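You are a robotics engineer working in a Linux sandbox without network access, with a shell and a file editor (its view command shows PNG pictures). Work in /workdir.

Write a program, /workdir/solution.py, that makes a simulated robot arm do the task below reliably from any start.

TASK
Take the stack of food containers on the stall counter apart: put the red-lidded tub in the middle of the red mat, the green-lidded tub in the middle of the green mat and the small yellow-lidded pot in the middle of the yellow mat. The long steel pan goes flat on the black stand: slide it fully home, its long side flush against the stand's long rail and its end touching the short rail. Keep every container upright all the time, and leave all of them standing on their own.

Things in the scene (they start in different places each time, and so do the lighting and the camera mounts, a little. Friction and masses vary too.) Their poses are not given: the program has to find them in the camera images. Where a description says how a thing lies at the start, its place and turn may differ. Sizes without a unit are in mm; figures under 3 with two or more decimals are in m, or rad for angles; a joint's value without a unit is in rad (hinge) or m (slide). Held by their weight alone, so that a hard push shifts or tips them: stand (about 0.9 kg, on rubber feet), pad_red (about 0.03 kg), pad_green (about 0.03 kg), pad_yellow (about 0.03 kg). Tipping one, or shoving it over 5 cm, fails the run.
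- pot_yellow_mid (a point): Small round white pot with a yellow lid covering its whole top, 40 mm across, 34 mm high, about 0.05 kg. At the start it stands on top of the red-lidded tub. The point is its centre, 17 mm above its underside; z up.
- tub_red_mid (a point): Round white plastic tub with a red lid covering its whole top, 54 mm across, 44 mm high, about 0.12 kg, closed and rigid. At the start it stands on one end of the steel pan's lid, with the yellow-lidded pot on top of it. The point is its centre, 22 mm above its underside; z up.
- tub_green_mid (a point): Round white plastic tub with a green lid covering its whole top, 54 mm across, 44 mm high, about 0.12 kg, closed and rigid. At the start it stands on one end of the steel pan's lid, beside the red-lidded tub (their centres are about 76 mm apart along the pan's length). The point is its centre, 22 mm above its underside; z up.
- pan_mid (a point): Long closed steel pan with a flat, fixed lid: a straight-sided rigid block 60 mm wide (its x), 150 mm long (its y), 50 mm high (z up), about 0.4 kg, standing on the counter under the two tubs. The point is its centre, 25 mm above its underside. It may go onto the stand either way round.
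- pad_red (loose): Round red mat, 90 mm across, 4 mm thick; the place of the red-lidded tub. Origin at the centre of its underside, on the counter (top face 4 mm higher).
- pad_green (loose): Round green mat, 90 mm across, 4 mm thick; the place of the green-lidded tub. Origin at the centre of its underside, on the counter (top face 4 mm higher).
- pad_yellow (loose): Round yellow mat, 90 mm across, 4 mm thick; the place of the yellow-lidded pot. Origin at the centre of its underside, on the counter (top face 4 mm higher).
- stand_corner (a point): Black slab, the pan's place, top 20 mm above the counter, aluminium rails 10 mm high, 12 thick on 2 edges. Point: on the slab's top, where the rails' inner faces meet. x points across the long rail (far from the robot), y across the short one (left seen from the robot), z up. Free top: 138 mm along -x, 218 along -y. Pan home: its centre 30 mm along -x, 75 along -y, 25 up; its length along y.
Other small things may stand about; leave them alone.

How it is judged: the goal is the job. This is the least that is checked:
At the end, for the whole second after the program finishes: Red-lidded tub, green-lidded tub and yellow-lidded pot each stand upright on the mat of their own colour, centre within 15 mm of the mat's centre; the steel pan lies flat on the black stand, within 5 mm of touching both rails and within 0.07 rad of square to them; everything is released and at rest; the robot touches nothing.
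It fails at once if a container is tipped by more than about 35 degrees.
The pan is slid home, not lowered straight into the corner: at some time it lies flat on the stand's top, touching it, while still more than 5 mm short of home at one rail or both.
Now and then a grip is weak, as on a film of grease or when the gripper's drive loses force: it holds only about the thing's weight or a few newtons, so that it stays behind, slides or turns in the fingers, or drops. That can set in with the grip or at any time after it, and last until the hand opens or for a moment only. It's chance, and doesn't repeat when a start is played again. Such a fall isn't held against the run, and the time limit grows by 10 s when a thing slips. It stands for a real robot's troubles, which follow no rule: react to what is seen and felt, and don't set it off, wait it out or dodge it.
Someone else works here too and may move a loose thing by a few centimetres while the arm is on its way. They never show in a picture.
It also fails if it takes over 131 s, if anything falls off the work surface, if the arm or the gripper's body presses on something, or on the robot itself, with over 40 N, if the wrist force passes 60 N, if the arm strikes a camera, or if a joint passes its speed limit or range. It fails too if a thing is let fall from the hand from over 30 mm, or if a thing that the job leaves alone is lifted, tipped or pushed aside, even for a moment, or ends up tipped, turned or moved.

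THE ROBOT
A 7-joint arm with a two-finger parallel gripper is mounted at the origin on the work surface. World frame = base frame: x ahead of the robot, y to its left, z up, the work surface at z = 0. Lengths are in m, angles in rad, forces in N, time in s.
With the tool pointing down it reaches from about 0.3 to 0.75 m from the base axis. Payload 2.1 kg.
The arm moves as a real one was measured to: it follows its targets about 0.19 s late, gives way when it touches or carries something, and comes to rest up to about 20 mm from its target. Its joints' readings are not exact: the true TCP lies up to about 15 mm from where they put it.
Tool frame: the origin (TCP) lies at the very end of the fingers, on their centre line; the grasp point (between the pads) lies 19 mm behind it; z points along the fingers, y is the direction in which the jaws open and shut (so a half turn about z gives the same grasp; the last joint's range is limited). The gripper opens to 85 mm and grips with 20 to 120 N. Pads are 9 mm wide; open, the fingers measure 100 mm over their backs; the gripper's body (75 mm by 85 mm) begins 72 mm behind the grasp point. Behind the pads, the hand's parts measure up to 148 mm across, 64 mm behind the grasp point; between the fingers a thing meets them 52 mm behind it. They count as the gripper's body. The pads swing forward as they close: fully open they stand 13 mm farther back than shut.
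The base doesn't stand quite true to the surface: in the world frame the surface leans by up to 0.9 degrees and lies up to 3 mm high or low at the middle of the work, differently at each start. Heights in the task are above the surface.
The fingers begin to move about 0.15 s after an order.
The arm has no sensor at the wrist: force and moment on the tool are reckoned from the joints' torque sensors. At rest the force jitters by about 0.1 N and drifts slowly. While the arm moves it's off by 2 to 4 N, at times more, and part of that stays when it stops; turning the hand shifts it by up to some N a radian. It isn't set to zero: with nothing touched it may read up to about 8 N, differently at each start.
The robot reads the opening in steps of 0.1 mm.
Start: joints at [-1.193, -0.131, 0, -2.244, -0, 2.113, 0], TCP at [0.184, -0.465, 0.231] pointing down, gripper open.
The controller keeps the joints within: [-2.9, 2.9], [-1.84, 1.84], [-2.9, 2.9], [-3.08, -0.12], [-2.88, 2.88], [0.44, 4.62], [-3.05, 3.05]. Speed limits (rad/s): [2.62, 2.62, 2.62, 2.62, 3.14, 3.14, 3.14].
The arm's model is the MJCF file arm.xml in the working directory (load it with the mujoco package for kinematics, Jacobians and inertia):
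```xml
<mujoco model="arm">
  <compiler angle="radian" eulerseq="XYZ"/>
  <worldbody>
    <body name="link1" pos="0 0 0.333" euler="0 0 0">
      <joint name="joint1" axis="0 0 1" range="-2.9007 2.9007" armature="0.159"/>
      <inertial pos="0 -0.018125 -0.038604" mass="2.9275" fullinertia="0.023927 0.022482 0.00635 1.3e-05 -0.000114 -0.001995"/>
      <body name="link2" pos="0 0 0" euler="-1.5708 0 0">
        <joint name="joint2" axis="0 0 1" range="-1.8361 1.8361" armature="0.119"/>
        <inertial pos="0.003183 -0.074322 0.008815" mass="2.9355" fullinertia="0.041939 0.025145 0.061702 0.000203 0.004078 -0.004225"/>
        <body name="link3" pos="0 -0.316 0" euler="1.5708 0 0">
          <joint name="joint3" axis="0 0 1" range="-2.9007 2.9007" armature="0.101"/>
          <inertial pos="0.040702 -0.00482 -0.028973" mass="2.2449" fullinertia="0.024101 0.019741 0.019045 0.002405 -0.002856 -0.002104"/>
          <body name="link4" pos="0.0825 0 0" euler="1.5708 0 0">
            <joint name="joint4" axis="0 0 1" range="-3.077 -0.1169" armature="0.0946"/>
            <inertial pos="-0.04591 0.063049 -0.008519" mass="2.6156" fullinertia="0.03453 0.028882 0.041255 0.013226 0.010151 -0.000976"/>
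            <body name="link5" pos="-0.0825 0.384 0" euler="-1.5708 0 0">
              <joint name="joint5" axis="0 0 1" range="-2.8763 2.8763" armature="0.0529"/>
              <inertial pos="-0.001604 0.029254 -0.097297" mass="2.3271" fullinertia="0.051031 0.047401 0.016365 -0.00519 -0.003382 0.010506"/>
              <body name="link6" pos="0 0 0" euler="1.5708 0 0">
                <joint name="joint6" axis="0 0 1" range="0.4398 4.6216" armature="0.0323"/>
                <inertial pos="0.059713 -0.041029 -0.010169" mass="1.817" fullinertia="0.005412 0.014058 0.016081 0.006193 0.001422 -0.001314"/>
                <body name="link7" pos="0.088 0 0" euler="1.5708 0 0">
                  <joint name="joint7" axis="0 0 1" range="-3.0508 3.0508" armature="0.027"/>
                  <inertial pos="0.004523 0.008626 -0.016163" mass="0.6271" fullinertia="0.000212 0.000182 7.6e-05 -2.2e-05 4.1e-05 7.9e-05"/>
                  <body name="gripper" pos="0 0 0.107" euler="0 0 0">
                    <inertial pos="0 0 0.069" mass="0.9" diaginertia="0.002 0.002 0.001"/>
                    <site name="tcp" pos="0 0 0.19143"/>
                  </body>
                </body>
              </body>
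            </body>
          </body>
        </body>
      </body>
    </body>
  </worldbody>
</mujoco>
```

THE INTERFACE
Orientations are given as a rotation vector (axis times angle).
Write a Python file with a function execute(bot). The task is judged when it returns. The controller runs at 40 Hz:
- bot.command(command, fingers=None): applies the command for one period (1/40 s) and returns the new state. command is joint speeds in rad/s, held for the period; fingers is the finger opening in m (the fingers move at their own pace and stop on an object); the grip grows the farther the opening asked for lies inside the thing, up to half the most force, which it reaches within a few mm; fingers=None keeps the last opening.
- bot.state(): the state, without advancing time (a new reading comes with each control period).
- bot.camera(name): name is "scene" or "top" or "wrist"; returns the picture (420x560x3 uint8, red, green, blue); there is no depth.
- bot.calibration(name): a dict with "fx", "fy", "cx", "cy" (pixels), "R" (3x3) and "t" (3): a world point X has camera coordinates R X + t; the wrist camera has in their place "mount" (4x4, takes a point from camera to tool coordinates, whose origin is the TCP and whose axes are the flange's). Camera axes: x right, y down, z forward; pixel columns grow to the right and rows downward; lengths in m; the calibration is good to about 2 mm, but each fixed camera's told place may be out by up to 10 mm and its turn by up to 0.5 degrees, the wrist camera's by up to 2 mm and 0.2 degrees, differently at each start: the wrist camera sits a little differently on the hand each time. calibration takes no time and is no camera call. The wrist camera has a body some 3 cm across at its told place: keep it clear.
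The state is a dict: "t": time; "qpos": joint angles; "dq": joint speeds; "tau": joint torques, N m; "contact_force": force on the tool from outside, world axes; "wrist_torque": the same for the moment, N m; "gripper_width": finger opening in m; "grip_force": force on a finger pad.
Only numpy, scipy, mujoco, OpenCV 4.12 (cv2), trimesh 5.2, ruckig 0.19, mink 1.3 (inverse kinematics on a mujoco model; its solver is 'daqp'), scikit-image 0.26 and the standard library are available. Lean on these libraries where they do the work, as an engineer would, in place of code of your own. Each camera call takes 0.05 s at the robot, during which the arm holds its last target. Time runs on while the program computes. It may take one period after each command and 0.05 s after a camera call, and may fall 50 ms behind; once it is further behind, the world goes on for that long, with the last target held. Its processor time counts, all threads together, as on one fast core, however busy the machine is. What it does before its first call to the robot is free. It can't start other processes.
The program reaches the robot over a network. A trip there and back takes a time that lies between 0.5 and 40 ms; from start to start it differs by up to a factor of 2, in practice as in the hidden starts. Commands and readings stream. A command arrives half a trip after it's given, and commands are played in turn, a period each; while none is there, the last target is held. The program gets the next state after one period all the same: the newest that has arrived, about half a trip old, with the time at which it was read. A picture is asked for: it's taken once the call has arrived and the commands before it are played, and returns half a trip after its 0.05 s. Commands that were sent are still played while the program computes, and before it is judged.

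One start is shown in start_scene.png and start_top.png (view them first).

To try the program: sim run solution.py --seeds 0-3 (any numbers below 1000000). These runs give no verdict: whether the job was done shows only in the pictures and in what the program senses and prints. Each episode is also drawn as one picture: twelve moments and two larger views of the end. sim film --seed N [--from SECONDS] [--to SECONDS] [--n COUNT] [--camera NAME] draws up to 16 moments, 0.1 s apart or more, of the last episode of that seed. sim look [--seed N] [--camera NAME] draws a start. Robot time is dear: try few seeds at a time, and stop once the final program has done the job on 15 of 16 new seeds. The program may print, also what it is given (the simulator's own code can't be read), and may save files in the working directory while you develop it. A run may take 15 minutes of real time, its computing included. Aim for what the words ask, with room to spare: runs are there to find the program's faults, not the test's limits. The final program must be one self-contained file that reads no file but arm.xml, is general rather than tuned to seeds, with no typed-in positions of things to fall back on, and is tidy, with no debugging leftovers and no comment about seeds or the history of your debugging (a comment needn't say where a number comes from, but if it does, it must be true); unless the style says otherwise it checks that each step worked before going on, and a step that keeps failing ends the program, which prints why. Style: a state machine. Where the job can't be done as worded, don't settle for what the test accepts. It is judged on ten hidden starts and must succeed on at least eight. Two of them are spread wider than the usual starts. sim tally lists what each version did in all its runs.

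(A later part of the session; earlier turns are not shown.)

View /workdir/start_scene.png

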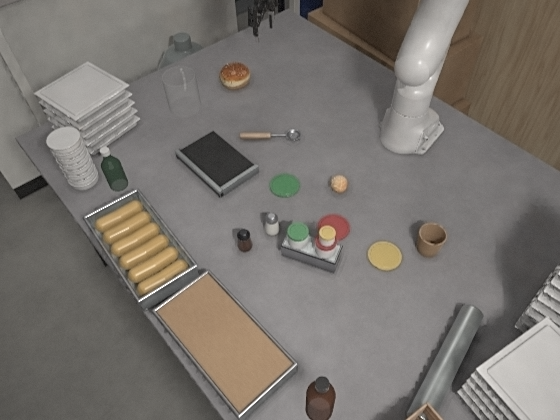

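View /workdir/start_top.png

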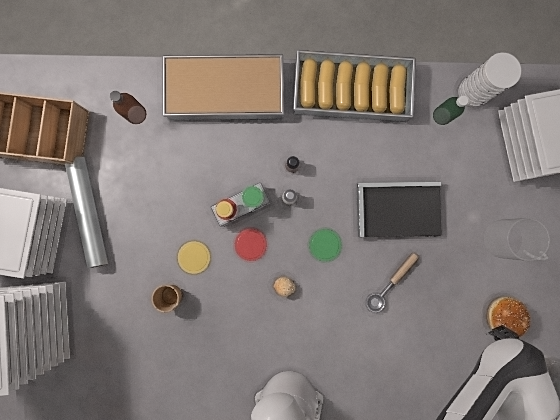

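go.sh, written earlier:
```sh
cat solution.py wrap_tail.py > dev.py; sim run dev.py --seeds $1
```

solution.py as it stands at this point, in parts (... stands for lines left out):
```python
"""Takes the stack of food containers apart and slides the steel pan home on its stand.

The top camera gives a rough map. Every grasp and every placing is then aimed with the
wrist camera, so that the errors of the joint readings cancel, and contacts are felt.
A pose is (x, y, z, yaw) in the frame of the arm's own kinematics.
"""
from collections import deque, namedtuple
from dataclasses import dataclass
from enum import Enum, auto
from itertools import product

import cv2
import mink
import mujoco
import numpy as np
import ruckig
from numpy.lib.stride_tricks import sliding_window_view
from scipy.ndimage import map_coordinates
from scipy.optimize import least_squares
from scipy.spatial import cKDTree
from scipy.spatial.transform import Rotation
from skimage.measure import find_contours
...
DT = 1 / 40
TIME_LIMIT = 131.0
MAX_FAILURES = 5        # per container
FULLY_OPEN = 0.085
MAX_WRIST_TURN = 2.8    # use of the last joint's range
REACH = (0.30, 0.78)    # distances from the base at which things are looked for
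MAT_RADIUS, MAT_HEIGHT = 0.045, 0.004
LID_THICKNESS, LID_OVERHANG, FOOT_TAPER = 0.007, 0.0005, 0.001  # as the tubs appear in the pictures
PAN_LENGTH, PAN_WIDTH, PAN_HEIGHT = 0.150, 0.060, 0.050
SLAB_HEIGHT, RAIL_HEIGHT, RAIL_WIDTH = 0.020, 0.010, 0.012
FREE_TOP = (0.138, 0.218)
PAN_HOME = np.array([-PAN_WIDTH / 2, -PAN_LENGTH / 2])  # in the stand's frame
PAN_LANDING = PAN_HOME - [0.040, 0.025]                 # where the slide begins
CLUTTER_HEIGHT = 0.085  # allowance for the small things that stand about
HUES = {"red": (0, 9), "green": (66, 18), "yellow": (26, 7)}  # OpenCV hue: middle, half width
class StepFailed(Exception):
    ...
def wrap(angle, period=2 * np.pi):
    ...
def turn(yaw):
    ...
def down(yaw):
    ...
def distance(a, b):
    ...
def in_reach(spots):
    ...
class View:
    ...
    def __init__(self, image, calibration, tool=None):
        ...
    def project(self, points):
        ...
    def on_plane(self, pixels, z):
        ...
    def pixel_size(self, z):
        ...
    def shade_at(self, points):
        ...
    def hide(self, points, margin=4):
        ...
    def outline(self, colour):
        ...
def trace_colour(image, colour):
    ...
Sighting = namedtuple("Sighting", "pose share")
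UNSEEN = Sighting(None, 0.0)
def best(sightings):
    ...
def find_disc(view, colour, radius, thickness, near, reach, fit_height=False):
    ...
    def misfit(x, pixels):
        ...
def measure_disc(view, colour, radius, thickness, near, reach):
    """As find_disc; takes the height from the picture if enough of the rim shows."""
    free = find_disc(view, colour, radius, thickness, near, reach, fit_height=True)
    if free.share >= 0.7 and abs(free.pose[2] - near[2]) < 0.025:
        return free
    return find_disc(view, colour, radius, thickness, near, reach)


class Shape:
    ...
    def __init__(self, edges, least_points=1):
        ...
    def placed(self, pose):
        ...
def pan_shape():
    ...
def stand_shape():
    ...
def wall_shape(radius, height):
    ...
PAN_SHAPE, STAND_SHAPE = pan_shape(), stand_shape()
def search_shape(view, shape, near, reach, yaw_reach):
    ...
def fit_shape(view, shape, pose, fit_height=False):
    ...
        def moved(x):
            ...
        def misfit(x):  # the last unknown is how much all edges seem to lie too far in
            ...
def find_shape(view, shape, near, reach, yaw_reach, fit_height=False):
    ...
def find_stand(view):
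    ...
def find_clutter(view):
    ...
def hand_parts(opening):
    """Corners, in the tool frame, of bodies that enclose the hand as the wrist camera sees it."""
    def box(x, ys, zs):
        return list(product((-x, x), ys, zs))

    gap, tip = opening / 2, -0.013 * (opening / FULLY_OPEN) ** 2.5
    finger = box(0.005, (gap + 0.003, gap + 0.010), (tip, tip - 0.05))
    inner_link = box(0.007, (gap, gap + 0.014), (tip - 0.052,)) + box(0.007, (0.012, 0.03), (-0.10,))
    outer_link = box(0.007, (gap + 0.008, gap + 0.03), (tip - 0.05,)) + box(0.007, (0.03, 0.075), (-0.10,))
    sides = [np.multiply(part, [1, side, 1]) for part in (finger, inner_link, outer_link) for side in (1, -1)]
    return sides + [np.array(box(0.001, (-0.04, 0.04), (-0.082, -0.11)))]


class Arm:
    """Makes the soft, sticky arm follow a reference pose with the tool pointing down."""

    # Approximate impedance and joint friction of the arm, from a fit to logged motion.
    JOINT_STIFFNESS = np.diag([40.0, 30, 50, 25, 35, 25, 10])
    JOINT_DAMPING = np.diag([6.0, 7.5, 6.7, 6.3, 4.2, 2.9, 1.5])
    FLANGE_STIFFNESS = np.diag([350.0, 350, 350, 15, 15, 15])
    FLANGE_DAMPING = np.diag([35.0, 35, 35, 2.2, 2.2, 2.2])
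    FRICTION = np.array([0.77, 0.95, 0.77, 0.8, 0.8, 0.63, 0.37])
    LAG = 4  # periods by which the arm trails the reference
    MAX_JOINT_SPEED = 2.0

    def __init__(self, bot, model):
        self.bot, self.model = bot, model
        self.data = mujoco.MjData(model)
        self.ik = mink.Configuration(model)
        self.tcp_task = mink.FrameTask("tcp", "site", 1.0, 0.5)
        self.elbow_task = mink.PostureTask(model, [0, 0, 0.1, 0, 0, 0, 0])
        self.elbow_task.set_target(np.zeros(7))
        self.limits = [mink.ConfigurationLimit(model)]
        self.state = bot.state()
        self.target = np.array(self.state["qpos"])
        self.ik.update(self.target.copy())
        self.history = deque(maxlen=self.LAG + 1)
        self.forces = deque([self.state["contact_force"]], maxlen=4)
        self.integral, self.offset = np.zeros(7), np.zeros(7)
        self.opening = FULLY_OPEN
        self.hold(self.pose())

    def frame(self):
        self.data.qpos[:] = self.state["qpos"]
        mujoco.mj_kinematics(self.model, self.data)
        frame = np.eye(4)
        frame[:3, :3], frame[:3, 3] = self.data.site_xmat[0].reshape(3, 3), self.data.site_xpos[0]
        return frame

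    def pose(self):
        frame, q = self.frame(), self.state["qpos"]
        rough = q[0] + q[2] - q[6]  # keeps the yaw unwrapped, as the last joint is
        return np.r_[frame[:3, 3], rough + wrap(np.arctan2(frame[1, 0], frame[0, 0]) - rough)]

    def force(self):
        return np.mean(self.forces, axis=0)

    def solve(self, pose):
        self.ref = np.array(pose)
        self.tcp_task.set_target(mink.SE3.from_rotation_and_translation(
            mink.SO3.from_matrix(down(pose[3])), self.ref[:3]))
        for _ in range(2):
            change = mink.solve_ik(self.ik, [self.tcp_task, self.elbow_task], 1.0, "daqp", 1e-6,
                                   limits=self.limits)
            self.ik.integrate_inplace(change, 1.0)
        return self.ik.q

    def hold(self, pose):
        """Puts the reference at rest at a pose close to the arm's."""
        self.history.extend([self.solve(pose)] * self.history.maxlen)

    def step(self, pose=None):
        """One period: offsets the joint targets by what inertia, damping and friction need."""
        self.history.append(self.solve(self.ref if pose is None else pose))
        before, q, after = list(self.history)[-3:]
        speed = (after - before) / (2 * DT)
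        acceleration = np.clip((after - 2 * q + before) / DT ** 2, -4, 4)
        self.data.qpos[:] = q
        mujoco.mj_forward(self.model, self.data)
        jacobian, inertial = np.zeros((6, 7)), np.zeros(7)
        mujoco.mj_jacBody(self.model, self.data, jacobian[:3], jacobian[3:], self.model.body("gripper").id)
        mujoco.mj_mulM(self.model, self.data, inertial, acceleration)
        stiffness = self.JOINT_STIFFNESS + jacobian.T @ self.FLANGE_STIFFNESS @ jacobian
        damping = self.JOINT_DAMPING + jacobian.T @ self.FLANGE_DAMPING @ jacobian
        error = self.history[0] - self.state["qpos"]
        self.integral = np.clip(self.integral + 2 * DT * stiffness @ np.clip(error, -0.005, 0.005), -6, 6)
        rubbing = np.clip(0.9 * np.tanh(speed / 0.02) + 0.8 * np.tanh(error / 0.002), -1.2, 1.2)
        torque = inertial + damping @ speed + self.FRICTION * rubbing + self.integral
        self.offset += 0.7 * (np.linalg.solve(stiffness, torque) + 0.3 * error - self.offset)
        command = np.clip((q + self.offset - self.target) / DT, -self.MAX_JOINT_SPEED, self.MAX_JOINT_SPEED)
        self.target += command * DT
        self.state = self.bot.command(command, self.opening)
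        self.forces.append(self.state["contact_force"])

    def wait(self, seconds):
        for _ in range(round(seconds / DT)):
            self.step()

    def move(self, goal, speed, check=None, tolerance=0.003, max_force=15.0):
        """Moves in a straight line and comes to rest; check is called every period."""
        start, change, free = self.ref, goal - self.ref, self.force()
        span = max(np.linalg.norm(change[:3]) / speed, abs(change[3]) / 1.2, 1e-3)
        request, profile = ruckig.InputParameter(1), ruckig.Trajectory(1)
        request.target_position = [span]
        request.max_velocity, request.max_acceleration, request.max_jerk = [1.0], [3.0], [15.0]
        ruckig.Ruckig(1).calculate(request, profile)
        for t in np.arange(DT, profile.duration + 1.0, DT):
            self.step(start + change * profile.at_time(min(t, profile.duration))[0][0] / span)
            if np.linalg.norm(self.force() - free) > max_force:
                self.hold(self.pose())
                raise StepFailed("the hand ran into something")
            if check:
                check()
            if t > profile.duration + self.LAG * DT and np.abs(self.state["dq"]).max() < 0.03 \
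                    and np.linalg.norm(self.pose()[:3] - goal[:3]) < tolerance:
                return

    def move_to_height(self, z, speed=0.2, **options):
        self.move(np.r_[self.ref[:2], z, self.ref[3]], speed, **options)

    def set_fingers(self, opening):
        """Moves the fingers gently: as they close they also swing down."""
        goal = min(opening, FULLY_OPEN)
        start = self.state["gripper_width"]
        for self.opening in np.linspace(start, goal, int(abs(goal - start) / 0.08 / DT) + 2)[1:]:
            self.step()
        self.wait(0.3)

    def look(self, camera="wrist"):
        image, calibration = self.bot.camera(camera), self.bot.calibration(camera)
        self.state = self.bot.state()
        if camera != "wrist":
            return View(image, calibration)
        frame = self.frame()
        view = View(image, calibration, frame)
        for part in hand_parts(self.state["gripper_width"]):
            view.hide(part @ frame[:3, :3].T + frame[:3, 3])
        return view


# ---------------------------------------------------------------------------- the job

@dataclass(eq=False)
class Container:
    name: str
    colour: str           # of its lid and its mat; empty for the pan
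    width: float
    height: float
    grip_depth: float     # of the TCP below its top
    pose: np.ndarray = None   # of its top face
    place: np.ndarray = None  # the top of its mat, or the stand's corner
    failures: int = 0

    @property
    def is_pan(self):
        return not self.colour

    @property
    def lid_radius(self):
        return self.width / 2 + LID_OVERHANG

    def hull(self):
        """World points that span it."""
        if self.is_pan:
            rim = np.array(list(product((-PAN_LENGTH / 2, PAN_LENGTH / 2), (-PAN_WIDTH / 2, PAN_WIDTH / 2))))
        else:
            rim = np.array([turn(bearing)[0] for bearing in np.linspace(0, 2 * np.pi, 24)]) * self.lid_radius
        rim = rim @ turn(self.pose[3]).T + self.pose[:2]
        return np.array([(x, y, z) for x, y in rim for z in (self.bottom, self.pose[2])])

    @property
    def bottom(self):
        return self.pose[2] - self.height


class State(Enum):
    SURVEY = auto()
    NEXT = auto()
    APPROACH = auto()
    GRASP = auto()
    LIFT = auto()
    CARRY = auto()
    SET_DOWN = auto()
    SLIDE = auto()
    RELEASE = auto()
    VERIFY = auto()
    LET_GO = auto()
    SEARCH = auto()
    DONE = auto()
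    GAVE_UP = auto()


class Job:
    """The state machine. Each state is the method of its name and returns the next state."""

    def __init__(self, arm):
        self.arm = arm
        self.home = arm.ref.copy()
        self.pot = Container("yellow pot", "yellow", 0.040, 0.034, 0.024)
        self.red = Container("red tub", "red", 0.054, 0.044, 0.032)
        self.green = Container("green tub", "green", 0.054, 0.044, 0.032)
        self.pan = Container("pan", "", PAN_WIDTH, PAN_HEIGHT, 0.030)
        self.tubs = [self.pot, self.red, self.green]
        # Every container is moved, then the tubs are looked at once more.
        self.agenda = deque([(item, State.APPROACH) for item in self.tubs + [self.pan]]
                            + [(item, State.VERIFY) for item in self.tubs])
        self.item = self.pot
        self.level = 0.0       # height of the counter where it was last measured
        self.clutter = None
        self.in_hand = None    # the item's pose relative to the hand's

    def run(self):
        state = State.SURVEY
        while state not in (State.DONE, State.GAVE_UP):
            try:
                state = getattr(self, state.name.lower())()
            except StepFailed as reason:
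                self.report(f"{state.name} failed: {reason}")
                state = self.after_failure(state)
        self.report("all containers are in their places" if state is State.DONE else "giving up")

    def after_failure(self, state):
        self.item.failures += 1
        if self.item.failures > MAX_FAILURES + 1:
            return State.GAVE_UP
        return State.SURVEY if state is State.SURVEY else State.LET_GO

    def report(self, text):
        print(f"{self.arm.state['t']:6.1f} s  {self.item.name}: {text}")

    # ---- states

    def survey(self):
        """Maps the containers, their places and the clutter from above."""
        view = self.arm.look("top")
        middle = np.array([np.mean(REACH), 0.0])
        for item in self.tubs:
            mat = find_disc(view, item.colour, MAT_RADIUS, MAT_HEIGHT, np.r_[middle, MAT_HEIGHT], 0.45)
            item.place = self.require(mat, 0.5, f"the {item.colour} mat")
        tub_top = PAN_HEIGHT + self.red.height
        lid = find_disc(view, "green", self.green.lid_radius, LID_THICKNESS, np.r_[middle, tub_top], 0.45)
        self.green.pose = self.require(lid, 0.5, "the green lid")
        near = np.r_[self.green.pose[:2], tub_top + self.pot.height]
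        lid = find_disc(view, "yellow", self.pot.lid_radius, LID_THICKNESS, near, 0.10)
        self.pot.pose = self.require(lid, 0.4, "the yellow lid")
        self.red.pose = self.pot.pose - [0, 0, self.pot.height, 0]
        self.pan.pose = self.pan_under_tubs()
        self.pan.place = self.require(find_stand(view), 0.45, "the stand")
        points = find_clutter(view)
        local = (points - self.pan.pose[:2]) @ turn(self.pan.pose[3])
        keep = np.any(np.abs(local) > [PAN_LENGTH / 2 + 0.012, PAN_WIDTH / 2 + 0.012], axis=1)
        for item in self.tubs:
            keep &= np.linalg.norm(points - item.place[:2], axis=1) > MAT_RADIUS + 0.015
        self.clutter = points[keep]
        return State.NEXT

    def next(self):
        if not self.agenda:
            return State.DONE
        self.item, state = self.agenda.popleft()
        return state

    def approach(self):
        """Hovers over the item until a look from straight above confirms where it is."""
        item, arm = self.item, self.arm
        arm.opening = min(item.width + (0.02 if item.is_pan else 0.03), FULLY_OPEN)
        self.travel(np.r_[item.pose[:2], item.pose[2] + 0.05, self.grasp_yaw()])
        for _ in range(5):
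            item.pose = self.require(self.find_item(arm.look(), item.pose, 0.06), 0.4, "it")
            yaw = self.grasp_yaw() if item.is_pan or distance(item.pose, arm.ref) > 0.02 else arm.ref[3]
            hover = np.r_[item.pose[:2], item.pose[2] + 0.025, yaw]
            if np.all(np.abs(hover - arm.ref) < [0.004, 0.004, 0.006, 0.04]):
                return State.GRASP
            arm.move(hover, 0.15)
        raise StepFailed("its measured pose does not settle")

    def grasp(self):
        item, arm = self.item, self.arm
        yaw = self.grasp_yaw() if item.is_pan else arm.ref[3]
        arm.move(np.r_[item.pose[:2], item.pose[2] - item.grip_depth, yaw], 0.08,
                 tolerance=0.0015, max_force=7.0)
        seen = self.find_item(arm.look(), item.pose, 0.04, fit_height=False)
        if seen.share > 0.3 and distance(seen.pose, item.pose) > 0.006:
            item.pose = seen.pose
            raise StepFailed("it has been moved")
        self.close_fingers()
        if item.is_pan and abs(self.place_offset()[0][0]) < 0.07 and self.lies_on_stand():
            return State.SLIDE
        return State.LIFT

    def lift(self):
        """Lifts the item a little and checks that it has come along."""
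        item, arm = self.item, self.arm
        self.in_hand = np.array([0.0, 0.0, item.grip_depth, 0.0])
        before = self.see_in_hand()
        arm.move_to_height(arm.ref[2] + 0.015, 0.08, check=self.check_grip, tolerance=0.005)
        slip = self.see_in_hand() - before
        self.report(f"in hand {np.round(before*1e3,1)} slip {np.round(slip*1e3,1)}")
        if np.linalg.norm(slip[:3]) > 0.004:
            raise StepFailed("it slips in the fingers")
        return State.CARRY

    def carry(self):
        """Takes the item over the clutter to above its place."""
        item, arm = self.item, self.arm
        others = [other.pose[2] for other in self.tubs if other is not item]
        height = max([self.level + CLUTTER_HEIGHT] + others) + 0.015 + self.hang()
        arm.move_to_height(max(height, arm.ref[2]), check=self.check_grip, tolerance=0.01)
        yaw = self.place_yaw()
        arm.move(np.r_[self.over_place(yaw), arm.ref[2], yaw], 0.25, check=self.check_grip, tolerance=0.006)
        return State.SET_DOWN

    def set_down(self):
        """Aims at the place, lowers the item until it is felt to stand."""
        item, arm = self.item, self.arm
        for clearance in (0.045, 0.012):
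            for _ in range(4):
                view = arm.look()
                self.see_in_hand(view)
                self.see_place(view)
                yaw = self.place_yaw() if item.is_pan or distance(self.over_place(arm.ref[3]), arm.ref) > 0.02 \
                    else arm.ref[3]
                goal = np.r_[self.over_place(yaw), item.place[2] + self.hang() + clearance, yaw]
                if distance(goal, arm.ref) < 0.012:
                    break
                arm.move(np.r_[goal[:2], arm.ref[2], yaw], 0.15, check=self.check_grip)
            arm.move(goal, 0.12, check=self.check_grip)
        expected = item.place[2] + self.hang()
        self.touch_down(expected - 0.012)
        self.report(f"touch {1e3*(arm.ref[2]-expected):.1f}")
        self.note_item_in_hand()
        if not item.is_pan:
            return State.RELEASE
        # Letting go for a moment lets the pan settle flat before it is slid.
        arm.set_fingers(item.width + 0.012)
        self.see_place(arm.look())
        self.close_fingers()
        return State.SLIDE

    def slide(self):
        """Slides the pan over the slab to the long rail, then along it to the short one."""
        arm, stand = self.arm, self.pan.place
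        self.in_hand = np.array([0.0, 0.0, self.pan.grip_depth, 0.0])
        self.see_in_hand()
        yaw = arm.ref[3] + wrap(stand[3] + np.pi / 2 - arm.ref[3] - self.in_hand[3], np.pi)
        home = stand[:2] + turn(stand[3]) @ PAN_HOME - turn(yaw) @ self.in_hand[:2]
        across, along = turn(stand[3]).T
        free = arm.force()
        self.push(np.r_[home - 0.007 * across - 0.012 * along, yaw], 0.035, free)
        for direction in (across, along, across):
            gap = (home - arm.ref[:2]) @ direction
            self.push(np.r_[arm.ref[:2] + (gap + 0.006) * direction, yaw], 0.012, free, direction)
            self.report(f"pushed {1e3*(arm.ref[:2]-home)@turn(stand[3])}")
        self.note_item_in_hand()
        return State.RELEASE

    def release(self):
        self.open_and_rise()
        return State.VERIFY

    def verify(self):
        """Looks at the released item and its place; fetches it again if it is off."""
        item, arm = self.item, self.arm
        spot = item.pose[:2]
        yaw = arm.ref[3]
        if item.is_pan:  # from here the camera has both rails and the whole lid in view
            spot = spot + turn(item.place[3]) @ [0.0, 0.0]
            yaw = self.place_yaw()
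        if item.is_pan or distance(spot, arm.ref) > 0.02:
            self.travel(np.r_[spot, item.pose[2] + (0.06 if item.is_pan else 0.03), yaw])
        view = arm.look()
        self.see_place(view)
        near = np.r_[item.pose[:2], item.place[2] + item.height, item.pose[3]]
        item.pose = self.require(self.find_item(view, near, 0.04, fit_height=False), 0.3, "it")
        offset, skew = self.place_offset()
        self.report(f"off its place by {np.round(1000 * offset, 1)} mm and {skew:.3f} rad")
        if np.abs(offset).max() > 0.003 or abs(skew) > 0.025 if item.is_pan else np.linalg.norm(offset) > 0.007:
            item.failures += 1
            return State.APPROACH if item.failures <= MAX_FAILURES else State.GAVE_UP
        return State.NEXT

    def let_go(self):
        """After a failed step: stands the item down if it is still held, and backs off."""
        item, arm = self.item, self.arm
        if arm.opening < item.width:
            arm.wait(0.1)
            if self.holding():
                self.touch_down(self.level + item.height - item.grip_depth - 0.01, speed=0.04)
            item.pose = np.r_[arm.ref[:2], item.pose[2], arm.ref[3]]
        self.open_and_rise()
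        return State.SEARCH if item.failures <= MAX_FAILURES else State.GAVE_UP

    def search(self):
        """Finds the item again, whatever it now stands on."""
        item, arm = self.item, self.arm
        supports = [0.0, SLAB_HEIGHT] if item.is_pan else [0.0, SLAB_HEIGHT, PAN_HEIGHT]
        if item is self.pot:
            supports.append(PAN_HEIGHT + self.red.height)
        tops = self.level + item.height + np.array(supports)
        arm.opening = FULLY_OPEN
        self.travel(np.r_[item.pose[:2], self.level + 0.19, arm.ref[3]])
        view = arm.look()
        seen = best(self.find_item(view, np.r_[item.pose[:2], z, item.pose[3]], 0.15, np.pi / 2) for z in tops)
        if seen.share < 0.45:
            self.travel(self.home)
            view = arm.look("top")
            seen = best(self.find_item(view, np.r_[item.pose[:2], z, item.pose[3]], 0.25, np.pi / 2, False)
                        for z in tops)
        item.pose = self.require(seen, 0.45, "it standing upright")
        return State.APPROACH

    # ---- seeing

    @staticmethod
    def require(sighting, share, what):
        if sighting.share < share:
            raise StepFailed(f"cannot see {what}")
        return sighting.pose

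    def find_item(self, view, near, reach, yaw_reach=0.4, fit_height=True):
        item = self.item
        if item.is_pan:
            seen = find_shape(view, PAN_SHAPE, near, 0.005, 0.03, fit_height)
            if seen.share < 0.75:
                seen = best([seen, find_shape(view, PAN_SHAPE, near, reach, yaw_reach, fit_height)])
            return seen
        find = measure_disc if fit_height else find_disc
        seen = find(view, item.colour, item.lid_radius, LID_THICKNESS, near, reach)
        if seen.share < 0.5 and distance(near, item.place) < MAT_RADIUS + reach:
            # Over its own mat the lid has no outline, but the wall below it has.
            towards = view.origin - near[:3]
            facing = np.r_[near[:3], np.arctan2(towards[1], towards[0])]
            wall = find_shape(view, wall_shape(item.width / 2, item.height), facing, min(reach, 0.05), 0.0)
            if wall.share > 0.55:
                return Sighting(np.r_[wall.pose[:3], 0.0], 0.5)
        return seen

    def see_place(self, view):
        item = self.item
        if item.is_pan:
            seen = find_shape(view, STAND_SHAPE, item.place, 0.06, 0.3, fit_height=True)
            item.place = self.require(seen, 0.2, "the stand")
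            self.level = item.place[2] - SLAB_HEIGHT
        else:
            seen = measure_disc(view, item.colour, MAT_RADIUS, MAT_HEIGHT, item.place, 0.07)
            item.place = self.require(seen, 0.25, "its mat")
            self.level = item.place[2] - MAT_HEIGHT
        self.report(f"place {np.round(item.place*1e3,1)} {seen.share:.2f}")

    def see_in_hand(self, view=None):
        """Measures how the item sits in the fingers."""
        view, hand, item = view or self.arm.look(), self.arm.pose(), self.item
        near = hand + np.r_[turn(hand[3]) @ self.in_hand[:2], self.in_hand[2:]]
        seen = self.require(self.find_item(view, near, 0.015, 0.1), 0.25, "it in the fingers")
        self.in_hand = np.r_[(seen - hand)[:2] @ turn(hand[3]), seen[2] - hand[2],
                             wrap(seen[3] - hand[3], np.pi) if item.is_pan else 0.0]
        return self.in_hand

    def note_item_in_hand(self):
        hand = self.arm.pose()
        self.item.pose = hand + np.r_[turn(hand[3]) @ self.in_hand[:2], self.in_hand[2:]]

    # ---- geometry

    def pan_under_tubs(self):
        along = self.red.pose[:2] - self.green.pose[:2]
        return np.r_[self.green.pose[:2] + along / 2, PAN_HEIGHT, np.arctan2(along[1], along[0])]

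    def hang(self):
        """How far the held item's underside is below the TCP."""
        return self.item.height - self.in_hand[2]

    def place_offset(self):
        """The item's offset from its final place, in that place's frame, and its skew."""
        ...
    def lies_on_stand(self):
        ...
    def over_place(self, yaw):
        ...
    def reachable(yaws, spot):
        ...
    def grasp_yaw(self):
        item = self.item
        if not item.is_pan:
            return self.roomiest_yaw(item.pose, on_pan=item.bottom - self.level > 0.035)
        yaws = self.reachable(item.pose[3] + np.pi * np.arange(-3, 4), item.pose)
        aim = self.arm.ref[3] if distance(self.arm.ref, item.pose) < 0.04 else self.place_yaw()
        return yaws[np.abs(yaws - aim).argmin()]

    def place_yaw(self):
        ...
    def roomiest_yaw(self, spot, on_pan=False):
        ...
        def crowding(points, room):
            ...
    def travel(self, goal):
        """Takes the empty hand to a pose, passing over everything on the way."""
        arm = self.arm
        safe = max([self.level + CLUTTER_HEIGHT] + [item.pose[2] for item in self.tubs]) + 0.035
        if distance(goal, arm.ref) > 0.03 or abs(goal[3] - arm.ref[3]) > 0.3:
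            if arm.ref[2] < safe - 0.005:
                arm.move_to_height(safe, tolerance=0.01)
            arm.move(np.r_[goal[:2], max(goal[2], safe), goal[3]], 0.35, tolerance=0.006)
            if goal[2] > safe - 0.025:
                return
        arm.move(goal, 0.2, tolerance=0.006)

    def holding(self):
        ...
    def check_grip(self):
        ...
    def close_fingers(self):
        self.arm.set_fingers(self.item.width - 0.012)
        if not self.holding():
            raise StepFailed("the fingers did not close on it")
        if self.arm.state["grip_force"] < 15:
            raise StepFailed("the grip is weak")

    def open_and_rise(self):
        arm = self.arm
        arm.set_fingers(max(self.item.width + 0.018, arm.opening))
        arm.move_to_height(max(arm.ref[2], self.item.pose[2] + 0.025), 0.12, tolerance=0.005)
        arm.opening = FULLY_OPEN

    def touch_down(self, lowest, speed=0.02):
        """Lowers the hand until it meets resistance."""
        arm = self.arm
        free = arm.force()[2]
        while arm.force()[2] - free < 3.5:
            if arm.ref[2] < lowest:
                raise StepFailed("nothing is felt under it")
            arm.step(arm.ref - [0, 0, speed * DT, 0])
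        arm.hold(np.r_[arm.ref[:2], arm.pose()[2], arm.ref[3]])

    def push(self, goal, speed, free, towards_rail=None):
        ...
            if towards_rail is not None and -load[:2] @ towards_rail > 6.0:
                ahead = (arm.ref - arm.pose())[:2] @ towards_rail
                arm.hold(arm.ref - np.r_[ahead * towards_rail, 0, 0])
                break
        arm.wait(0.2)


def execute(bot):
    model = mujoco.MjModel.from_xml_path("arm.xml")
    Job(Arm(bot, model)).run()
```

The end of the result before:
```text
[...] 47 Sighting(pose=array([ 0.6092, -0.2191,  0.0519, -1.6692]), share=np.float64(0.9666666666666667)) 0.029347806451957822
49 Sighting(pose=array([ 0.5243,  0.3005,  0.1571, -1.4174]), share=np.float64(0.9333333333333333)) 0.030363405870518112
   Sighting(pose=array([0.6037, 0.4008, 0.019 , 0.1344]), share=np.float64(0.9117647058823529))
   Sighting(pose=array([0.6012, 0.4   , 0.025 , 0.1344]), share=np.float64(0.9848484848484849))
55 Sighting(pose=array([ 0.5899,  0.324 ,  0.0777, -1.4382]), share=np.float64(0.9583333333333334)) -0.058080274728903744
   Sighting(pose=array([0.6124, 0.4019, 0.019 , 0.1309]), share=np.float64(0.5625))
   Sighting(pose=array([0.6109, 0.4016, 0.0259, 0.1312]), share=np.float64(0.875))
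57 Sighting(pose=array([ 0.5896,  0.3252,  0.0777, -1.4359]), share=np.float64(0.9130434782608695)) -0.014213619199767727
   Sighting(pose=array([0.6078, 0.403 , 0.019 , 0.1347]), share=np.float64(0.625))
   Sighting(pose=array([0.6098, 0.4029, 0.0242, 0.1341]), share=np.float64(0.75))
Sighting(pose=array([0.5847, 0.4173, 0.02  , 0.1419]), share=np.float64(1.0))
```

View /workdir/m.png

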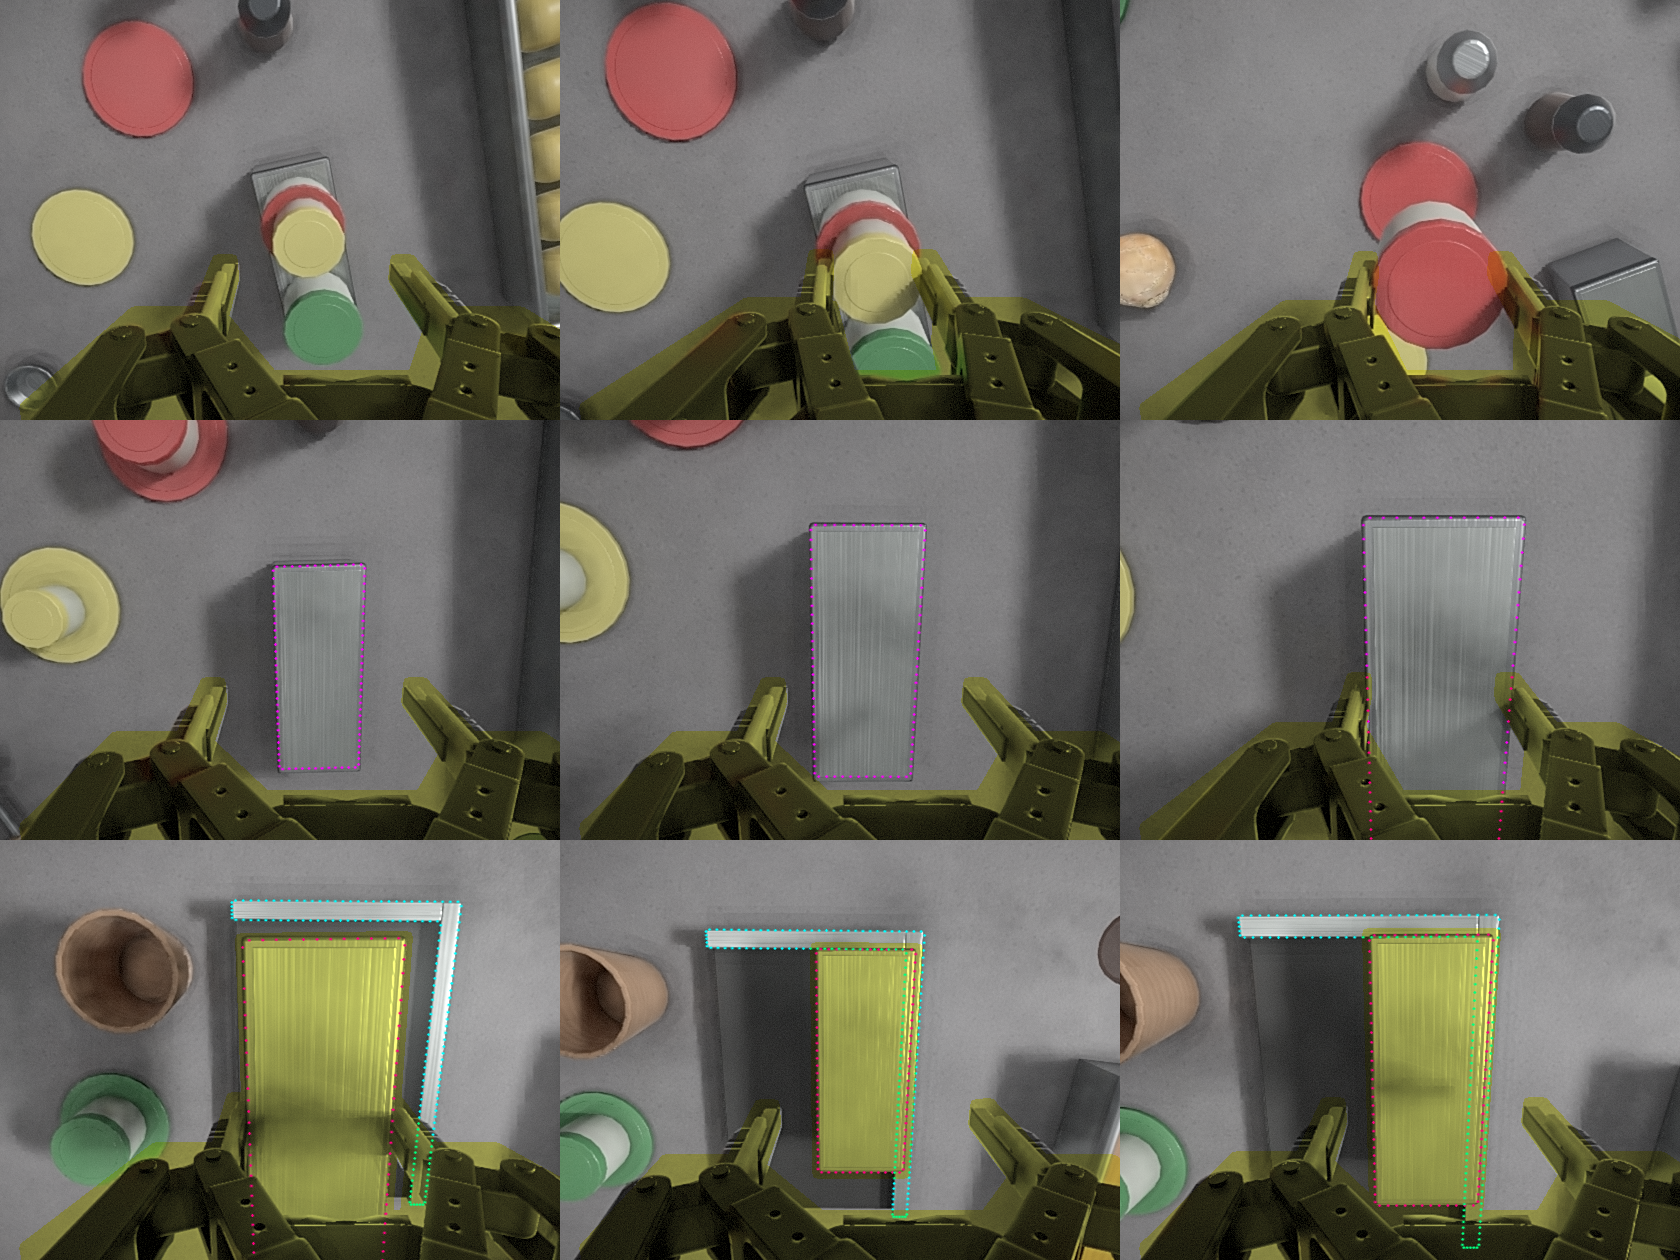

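```bash
cd /workdir; python - <<'E'
s=open('solution.py').read()
def rep(a,b):
    global s
    assert s.count(a)==1,a
    s=s.replace(a,b)
def block(a,b,new):
    global s
    i=s.index(a);j=s.index(b,i);s=s[:i]+new+s[j:]
rep("free.share >= 0.7 and","free.share >= 0.5 and")
rep("        self.level = 0.0       # height of the counter where it was last measured\n","        self.level = None      # height of the counter where it was last measured\n")
rep("    def next(self):\n        if not self.agenda:","""    def next(self):
        while self.agenda and self.agenda[0][1] is State.VERIFY and self.arm.state["t"] > TIME_LIMIT - 12:
            self.agenda.popleft()
        if not self.agenda:""")
block("    def approach(self)","    def search(self)",'''    def approach(self):
        """Hovers over the item until a look from straight above confirms where it is."""
        item, arm = self.item, self.arm
        arm.opening = min(item.width + (0.02 if item.is_pan else 0.03), FULLY_OPEN)
        self.travel(np.r_[item.pose[:2], item.pose[2] + 0.05, self.grasp_yaw()])
        for _ in range(5):
            mapped = item.pose
            item.pose = self.require(self.find_item(arm.look(), item.pose, 0.06), 0.45, "it")
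            if self.level is None:
                self.shift_map(item.pose[2] - mapped[2])
            yaw = self.grasp_yaw() if item.is_pan or distance(item.pose, arm.ref) > 0.025 else arm.ref[3]
            hover = np.r_[item.pose[:2], item.pose[2] + 0.03, yaw]
            if np.all(np.abs(hover - arm.ref) < [0.004, 0.004, 0.006, 0.04]):
                return State.GRASP
            arm.move(hover, 0.15)
        raise StepFailed("its measured pose does not settle")

    def grasp(self):
        item, arm = self.item, self.arm
        yaw = self.grasp_yaw() if item.is_pan else arm.ref[3]
        arm.move(np.r_[item.pose[:2], item.pose[2] - item.grip_depth, yaw], 0.08,
                 tolerance=0.0015, max_force=7.0)
        seen = self.find_item(arm.look(), item.pose, 0.04, fit_height=False)
        if distance(self.require(seen, 0.35, "it between the fingers"), item.pose) > 0.006:
            item.pose = seen.pose
            raise StepFailed("it has been moved")
        if item.is_pan and self.lies_on_stand():
            return State.SLIDE
        self.close_fingers()
        return State.LIFT

    def lift(self):
        """Lifts the item a little and checks that it has come along."""
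        arm = self.arm
        before = self.see_in_hand(arm.look())
        arm.move_to_height(arm.ref[2] + 0.015, 0.08, check=self.check_grip, tolerance=0.005)
        slip = self.see_in_hand(arm.look()) - before
        self.report(f"in hand {np.round(before*1e3,1)} slip {np.round(slip*1e3,1)}")
        if np.linalg.norm(slip[:3]) > 0.004:
            raise StepFailed("it slips in the fingers")
        return State.CARRY

    def carry(self):
        """Takes the item over the clutter to above its place."""
        item, arm = self.item, self.arm
        others = [other.pose[2] for other in self.tubs if other is not item]
        height = max([self.level + CLUTTER_HEIGHT] + others) + 0.015 + self.hang()
        arm.move_to_height(max(height, arm.ref[2]), check=self.check_grip, tolerance=0.01)
        yaw = self.place_yaw()
        arm.move(np.r_[self.over_place(yaw), arm.ref[2], yaw], 0.25, check=self.check_grip, tolerance=0.006)
        return State.SET_DOWN

    def set_down(self):
        """Aims at the place from two heights, then lowers the item until it is felt to stand."""
        item, arm = self.item, self.arm
        for clearance in (0.045, 0.012):
            for _ in range(4):
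                view = arm.look()
                self.see_in_hand(view)
                self.see_place(view, self.held())
                yaw = arm.ref[3]
                if item.is_pan or distance(self.over_place(yaw), arm.ref) > 0.025:
                    yaw = self.place_yaw()
                goal = np.r_[self.over_place(yaw), item.place[2] + self.hang() + clearance, yaw]
                if distance(goal, arm.ref) < 0.012:
                    break
                arm.move(np.r_[goal[:2], arm.ref[2], yaw], 0.15, check=self.check_grip)
            arm.move(goal, 0.12, check=self.check_grip)
        self.touch_down(item.place[2])
        self.report(f"touch {1e3*(arm.ref[2]-item.place[2]-self.hang()):.1f}")
        item.pose = self.held().pose
        if not item.is_pan:
            return State.RELEASE
        arm.set_fingers(item.width + 0.012)  # lets the pan settle flat before it is slid
        return State.SLIDE

    def slide(self):
        """Slides the pan over the slab to the long rail, then along it to the short one."""
        pan, arm = self.pan, self.arm
        unloaded = arm.force()
        self.close_fingers()
        view = arm.look()
        self.see_in_hand(view)
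        self.see_place(view, self.held(), fit_height=False)
        across, along = turn(pan.place[3]).T
        yaw = arm.ref[3] + wrap(pan.place[3] + np.pi / 2 - arm.ref[3], np.pi)
        home = pan.place[:2] + turn(pan.place[3]) @ PAN_HOME - turn(yaw) @ self.in_hand[:2]
        arm.hold(np.r_[arm.ref[:2], arm.pose()[2], arm.ref[3]])
        drag = self.push(np.r_[home - 0.007 * across - 0.010 * along, yaw], 0.035, unloaded)
        for direction in (across, along):
            beyond = arm.ref[:2] + ((home - arm.ref[:2]) @ direction + 0.005) * direction
            self.push(np.r_[beyond, yaw], 0.010, unloaded, stop_force=drag + 2.0)
            self.report(f"pushed {1e3*(arm.pose()[:2]-home)@turn(pan.place[3])} drag {drag:.1f}")
        pan.pose = self.held().pose
        return State.RELEASE

    def release(self):
        self.open_and_rise()
        return State.VERIFY

    def verify(self):
        """Looks at the released item and its place; fetches it again if it is off."""
        item, arm = self.item, self.arm
        if item.is_pan:  # from here the pan hides little of the long rail
            spot = item.pose[:2] + turn(item.place[3]) @ [0.025, 0.0]
            self.travel(np.r_[spot, item.pose[2] + 0.055, arm.ref[3]])
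        elif distance(item.pose, arm.ref) > 0.02:
            self.travel(np.r_[item.pose[:2], item.pose[2] + 0.03, self.grasp_yaw()])
        view = arm.look()
        if not item.is_pan:
            self.see_place(view)
        near = np.r_[item.pose[:2], item.place[2] + item.height, item.pose[3]]
        item.pose = self.require(self.find_item(view, near, 0.04, fit_height=False), 0.45, "it")
        if item.is_pan:
            self.see_place(view, item, fit_height=False)
        offset, skew = self.place_offset()
        self.report(f"off its place by {np.round(1000 * offset, 1)} mm and {skew:.3f} rad")
        if item.is_pan:
            placed = np.abs(offset).max() < 0.003 and abs(skew) < 0.025
        else:
            placed = np.linalg.norm(offset) < 0.007
        if placed:
            return State.NEXT
        item.failures += 1
        return State.APPROACH if item.failures <= MAX_FAILURES else State.GAVE_UP

    def let_go(self):
        """After a failed step: stands the item down if it is still held, and backs off."""
        item, arm = self.item, self.arm
        if arm.opening < item.width:
            arm.wait(0.1)
            if self.holding():
                self.touch_down(item.bottom if distance(item.pose, arm.ref) < 0.02 else item.place[2], 0.04)
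            item.pose = np.r_[arm.ref[:2], item.pose[2], arm.ref[3]]
        self.open_and_rise()
        return State.SEARCH if item.failures <= MAX_FAILURES else State.GAVE_UP

''')
block("    def see_place(self","    # ---- geometry",'''    def see_place(self, view, cover=None, fit_height=True):
        """Measures the item's mat or stand, part of which the given container may cover."""
        item = self.item
        if cover:
            view.hide(cover.hull())
        if item.is_pan:
            seen = find_shape(view, STAND_SHAPE, item.place, 0.06, 0.3, fit_height)
            item.place = self.require(seen, 0.4, "the stand")
            self.level = item.place[2] - SLAB_HEIGHT
        else:
            seen = measure_disc(view, item.colour, MAT_RADIUS, MAT_HEIGHT, item.place, 0.07)
            item.place = self.require(seen, 0.25, "its mat")
            self.level = item.place[2] - MAT_HEIGHT
        self.report(f"place {np.round(item.place*1e3,1)} {seen.share:.2f}")

    def see_in_hand(self, view):
        """Measures how the item sits in the fingers."""
        hand = self.arm.pose()
        seen = self.require(self.find_item(view, self.held().pose, 0.015, 0.1), 0.35, "it in the fingers")
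        self.in_hand = np.r_[(seen - hand)[:2] @ turn(hand[3]), seen[2] - hand[2], 0.0]
        return self.in_hand

    def shift_map(self, rise):
        """Brings the surveyed heights to what the first close look has shown."""
        self.level = rise
        for item in self.tubs + [self.pan]:
            item.place[2] += rise
            if item is not self.item:
                item.pose[2] += rise

''')
rep('''    def hang(self):''','''    def held(self):
        """The item as it now hangs in the hand."""
        hand = self.arm.pose()
        return replace(self.item, pose=hand + np.r_[turn(hand[3]) @ self.in_hand[:2], self.in_hand[2:]])

    def hang(self):''')
rep("import dataclass","import dataclass, replace")
rep("max([self.level + CLUTTER_HEIGHT] + [item.pose[2] for item in self.tubs])","max([(self.level or 0) + CLUTTER_HEIGHT] + [item.pose[2] for item in self.tubs])")
rep("item.bottom - self.level > 0.035","item.bottom - self.pan.bottom > 0.035")
rep("tops = self.level + item.height","tops = (self.level or 0) + item.height")
rep("self.level + 0.19,","tops[0] + 0.15,")
rep('''        self.arm.set_fingers(self.item.width - 0.012)
''','''        self.in_hand = np.array([0.0, 0.0, self.item.grip_depth, 0.0])
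        self.arm.set_fingers(self.item.width - 0.012)
''')
rep("self.item.pose[2] + 0.025), 0.12","self.item.pose[2] + 0.03), 0.12")
block("    def touch_down(","def execute",'''    def touch_down(self, floor, speed=0.02):
        """Lowers the item until it meets resistance, or until it must be standing on the floor."""
        arm = self.arm
        free = arm.force()[2]
        while arm.force()[2] - free < 3.0 and arm.ref[2] - self.hang() > floor - 0.010:
            arm.step(arm.ref - [0, 0, speed * DT, 0])
        arm.hold(np.r_[arm.ref[:2], arm.pose()[2], arm.ref[3]])

    def push(self, goal, speed, unloaded, stop_force=np.inf):
        """Slides the pan towards (x, y, yaw), pressing it lightly on the slab, until it gets
        there or is stopped. Returns the usual drag on the way."""
        arm = self.arm
        start = arm.ref[[0, 1, 3]]
        heading = (goal - start)[:2] / (distance(goal, start) + 1e-9)
        steps = int(max(distance(goal, start) / speed, abs(goal[2] - start[2]) / 0.2) / DT) + 1
        drags = []
        for x, y, yaw in np.linspace(start, goal, steps + 1)[1:]:
            load = arm.force() - unloaded
            drags.append(-load[:2] @ heading)
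            if drags[-1] > stop_force:
                lead = (arm.ref - arm.pose())[:2] @ heading
                arm.hold(arm.ref - np.r_[lead * heading, 0, 0])
                break
            rise = np.clip(0.002 * (load[2] - 1.0), -0.005, 0.005) * DT
            arm.step(np.array([x, y, arm.ref[2] + rise, yaw]))
            self.check_grip()
        arm.wait(0.2)
        return np.clip(np.median(drags), 1.0, 3.0)


''')
open('solution.py','w').write(s)
E
sh go.sh 0,2,3
```

```text
seed 0: ran (31.27 s, 0.83 s of it while the program computed)
  peaks (forces smoothed over 0.04 s; joint_speed as a share of its limit): {'wrist_N': 7.2, 'joint_speed': 0.36}
  printed:
       7.1 s  yellow pot: in hand [-1.3  2.  22.8  0. ] slip [ 0.1  0.  -0.2  0. ]
       8.8 s  yellow pot: place [511.9  67.   11.3   0. ] 0.75
      10.0 s  yellow pot: place [511.9  68.5  10.7   0. ] 0.71
      11.8 s  yellow pot: touch 0.8
      13.5 s  yellow pot: place [512.1  68.3  11.3   0. ] 1.00
      13.5 s  yellow pot: VERIFY failed: cannot see it
      17.0 s  yellow pot: APPROACH failed: cannot see it
      20.1 s  yellow pot: APPROACH failed: cannot see it
      23.2 s  yellow pot: APPROACH failed: cannot see it
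      26.2 s  yellow pot: APPROACH failed: cannot see it
      29.3 s  yellow pot: APPROACH failed: cannot see it
      29.9 s  yellow pot: giving up
    log 48086
seed 2: ran (31.35 s, 0.81 s of it while the program computed)
  peaks (forces smoothed over 0.04 s; joint_speed as a share of its limit): {'wrist_N': 4.66, 'joint_speed': 0.38}
  printed:
       6.7 s  yellow pot: in hand [-0.9  1.7 24.1  0. ] slip [ 0.3  0.1 -0.4  0. ]
       8.3 s  yellow pot: place [ 456.3 -184.2    4.8    0. ] 0.67
       9.0 s  yellow pot: place [ 456.3 -184.1    4.7    0. ] 0.75
      10.2 s  yellow pot: place [ 456.7 -182.9    4.3    0. ] 0.71
      11.8 s  yellow pot: touch -0.2
      13.6 s  yellow pot: place [ 457.  -183.2    4.8    0. ] 1.00
      13.6 s  yellow pot: VERIFY failed: cannot see it
      17.1 s  yellow pot: APPROACH failed: cannot see it
      20.2 s  yellow pot: APPROACH failed: cannot see it
      23.3 s  yellow pot: APPROACH failed: cannot see it
      26.4 s  yellow pot: APPROACH failed: cannot see it
      29.5 s  yellow pot: APPROACH failed: cannot see it
      30.1 s  yellow pot: giving up
    log 30869
seed 3: ran (56.93 s, 1.08 s of it while the program computed)
  peaks (forces smoothed over 0.04 s; joint_speed as a share of its limit): {'wrist_N': 12.45, 'joint_speed': 0.43}; upsets: ['pad_red was moved 25 mm at 0.9 s']
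  printed:
       6.5 s  yellow pot: in hand [-1.   1.5 22.8  0. ] slip [ 0.1  0.1 -0.2  0. ]
       9.5 s  yellow pot: place [418.8 198.5   5.2   0. ] 0.79
      10.7 s  yellow pot: place [417.7 199.7   4.3   0. ] 0.71
      12.4 s  yellow pot: touch -1.1
      14.2 s  yellow pot: place [418.5 200.    4.7   0. ] 1.00
      14.2 s  yellow pot: VERIFY failed: cannot see it
      22.0 s  yellow pot: APPROACH failed: cannot see it
      30.1 s  yellow pot: APPROACH failed: cannot see it
      38.4 s  yellow pot: APPROACH failed: cannot see it
      46.7 s  yellow pot: APPROACH failed: cannot see it
      55.0 s  yellow pot: APPROACH failed: cannot see it
      55.6 s  yellow pot: giving up
    log 49574
seed 0 drawn, picture: /workdir/pics/film_8_0.png
seed 2 drawn, picture: /workdir/pics/film_8_2.png
seed 3 drawn, picture: /workdir/pics/film_8_3.png
3 run
```

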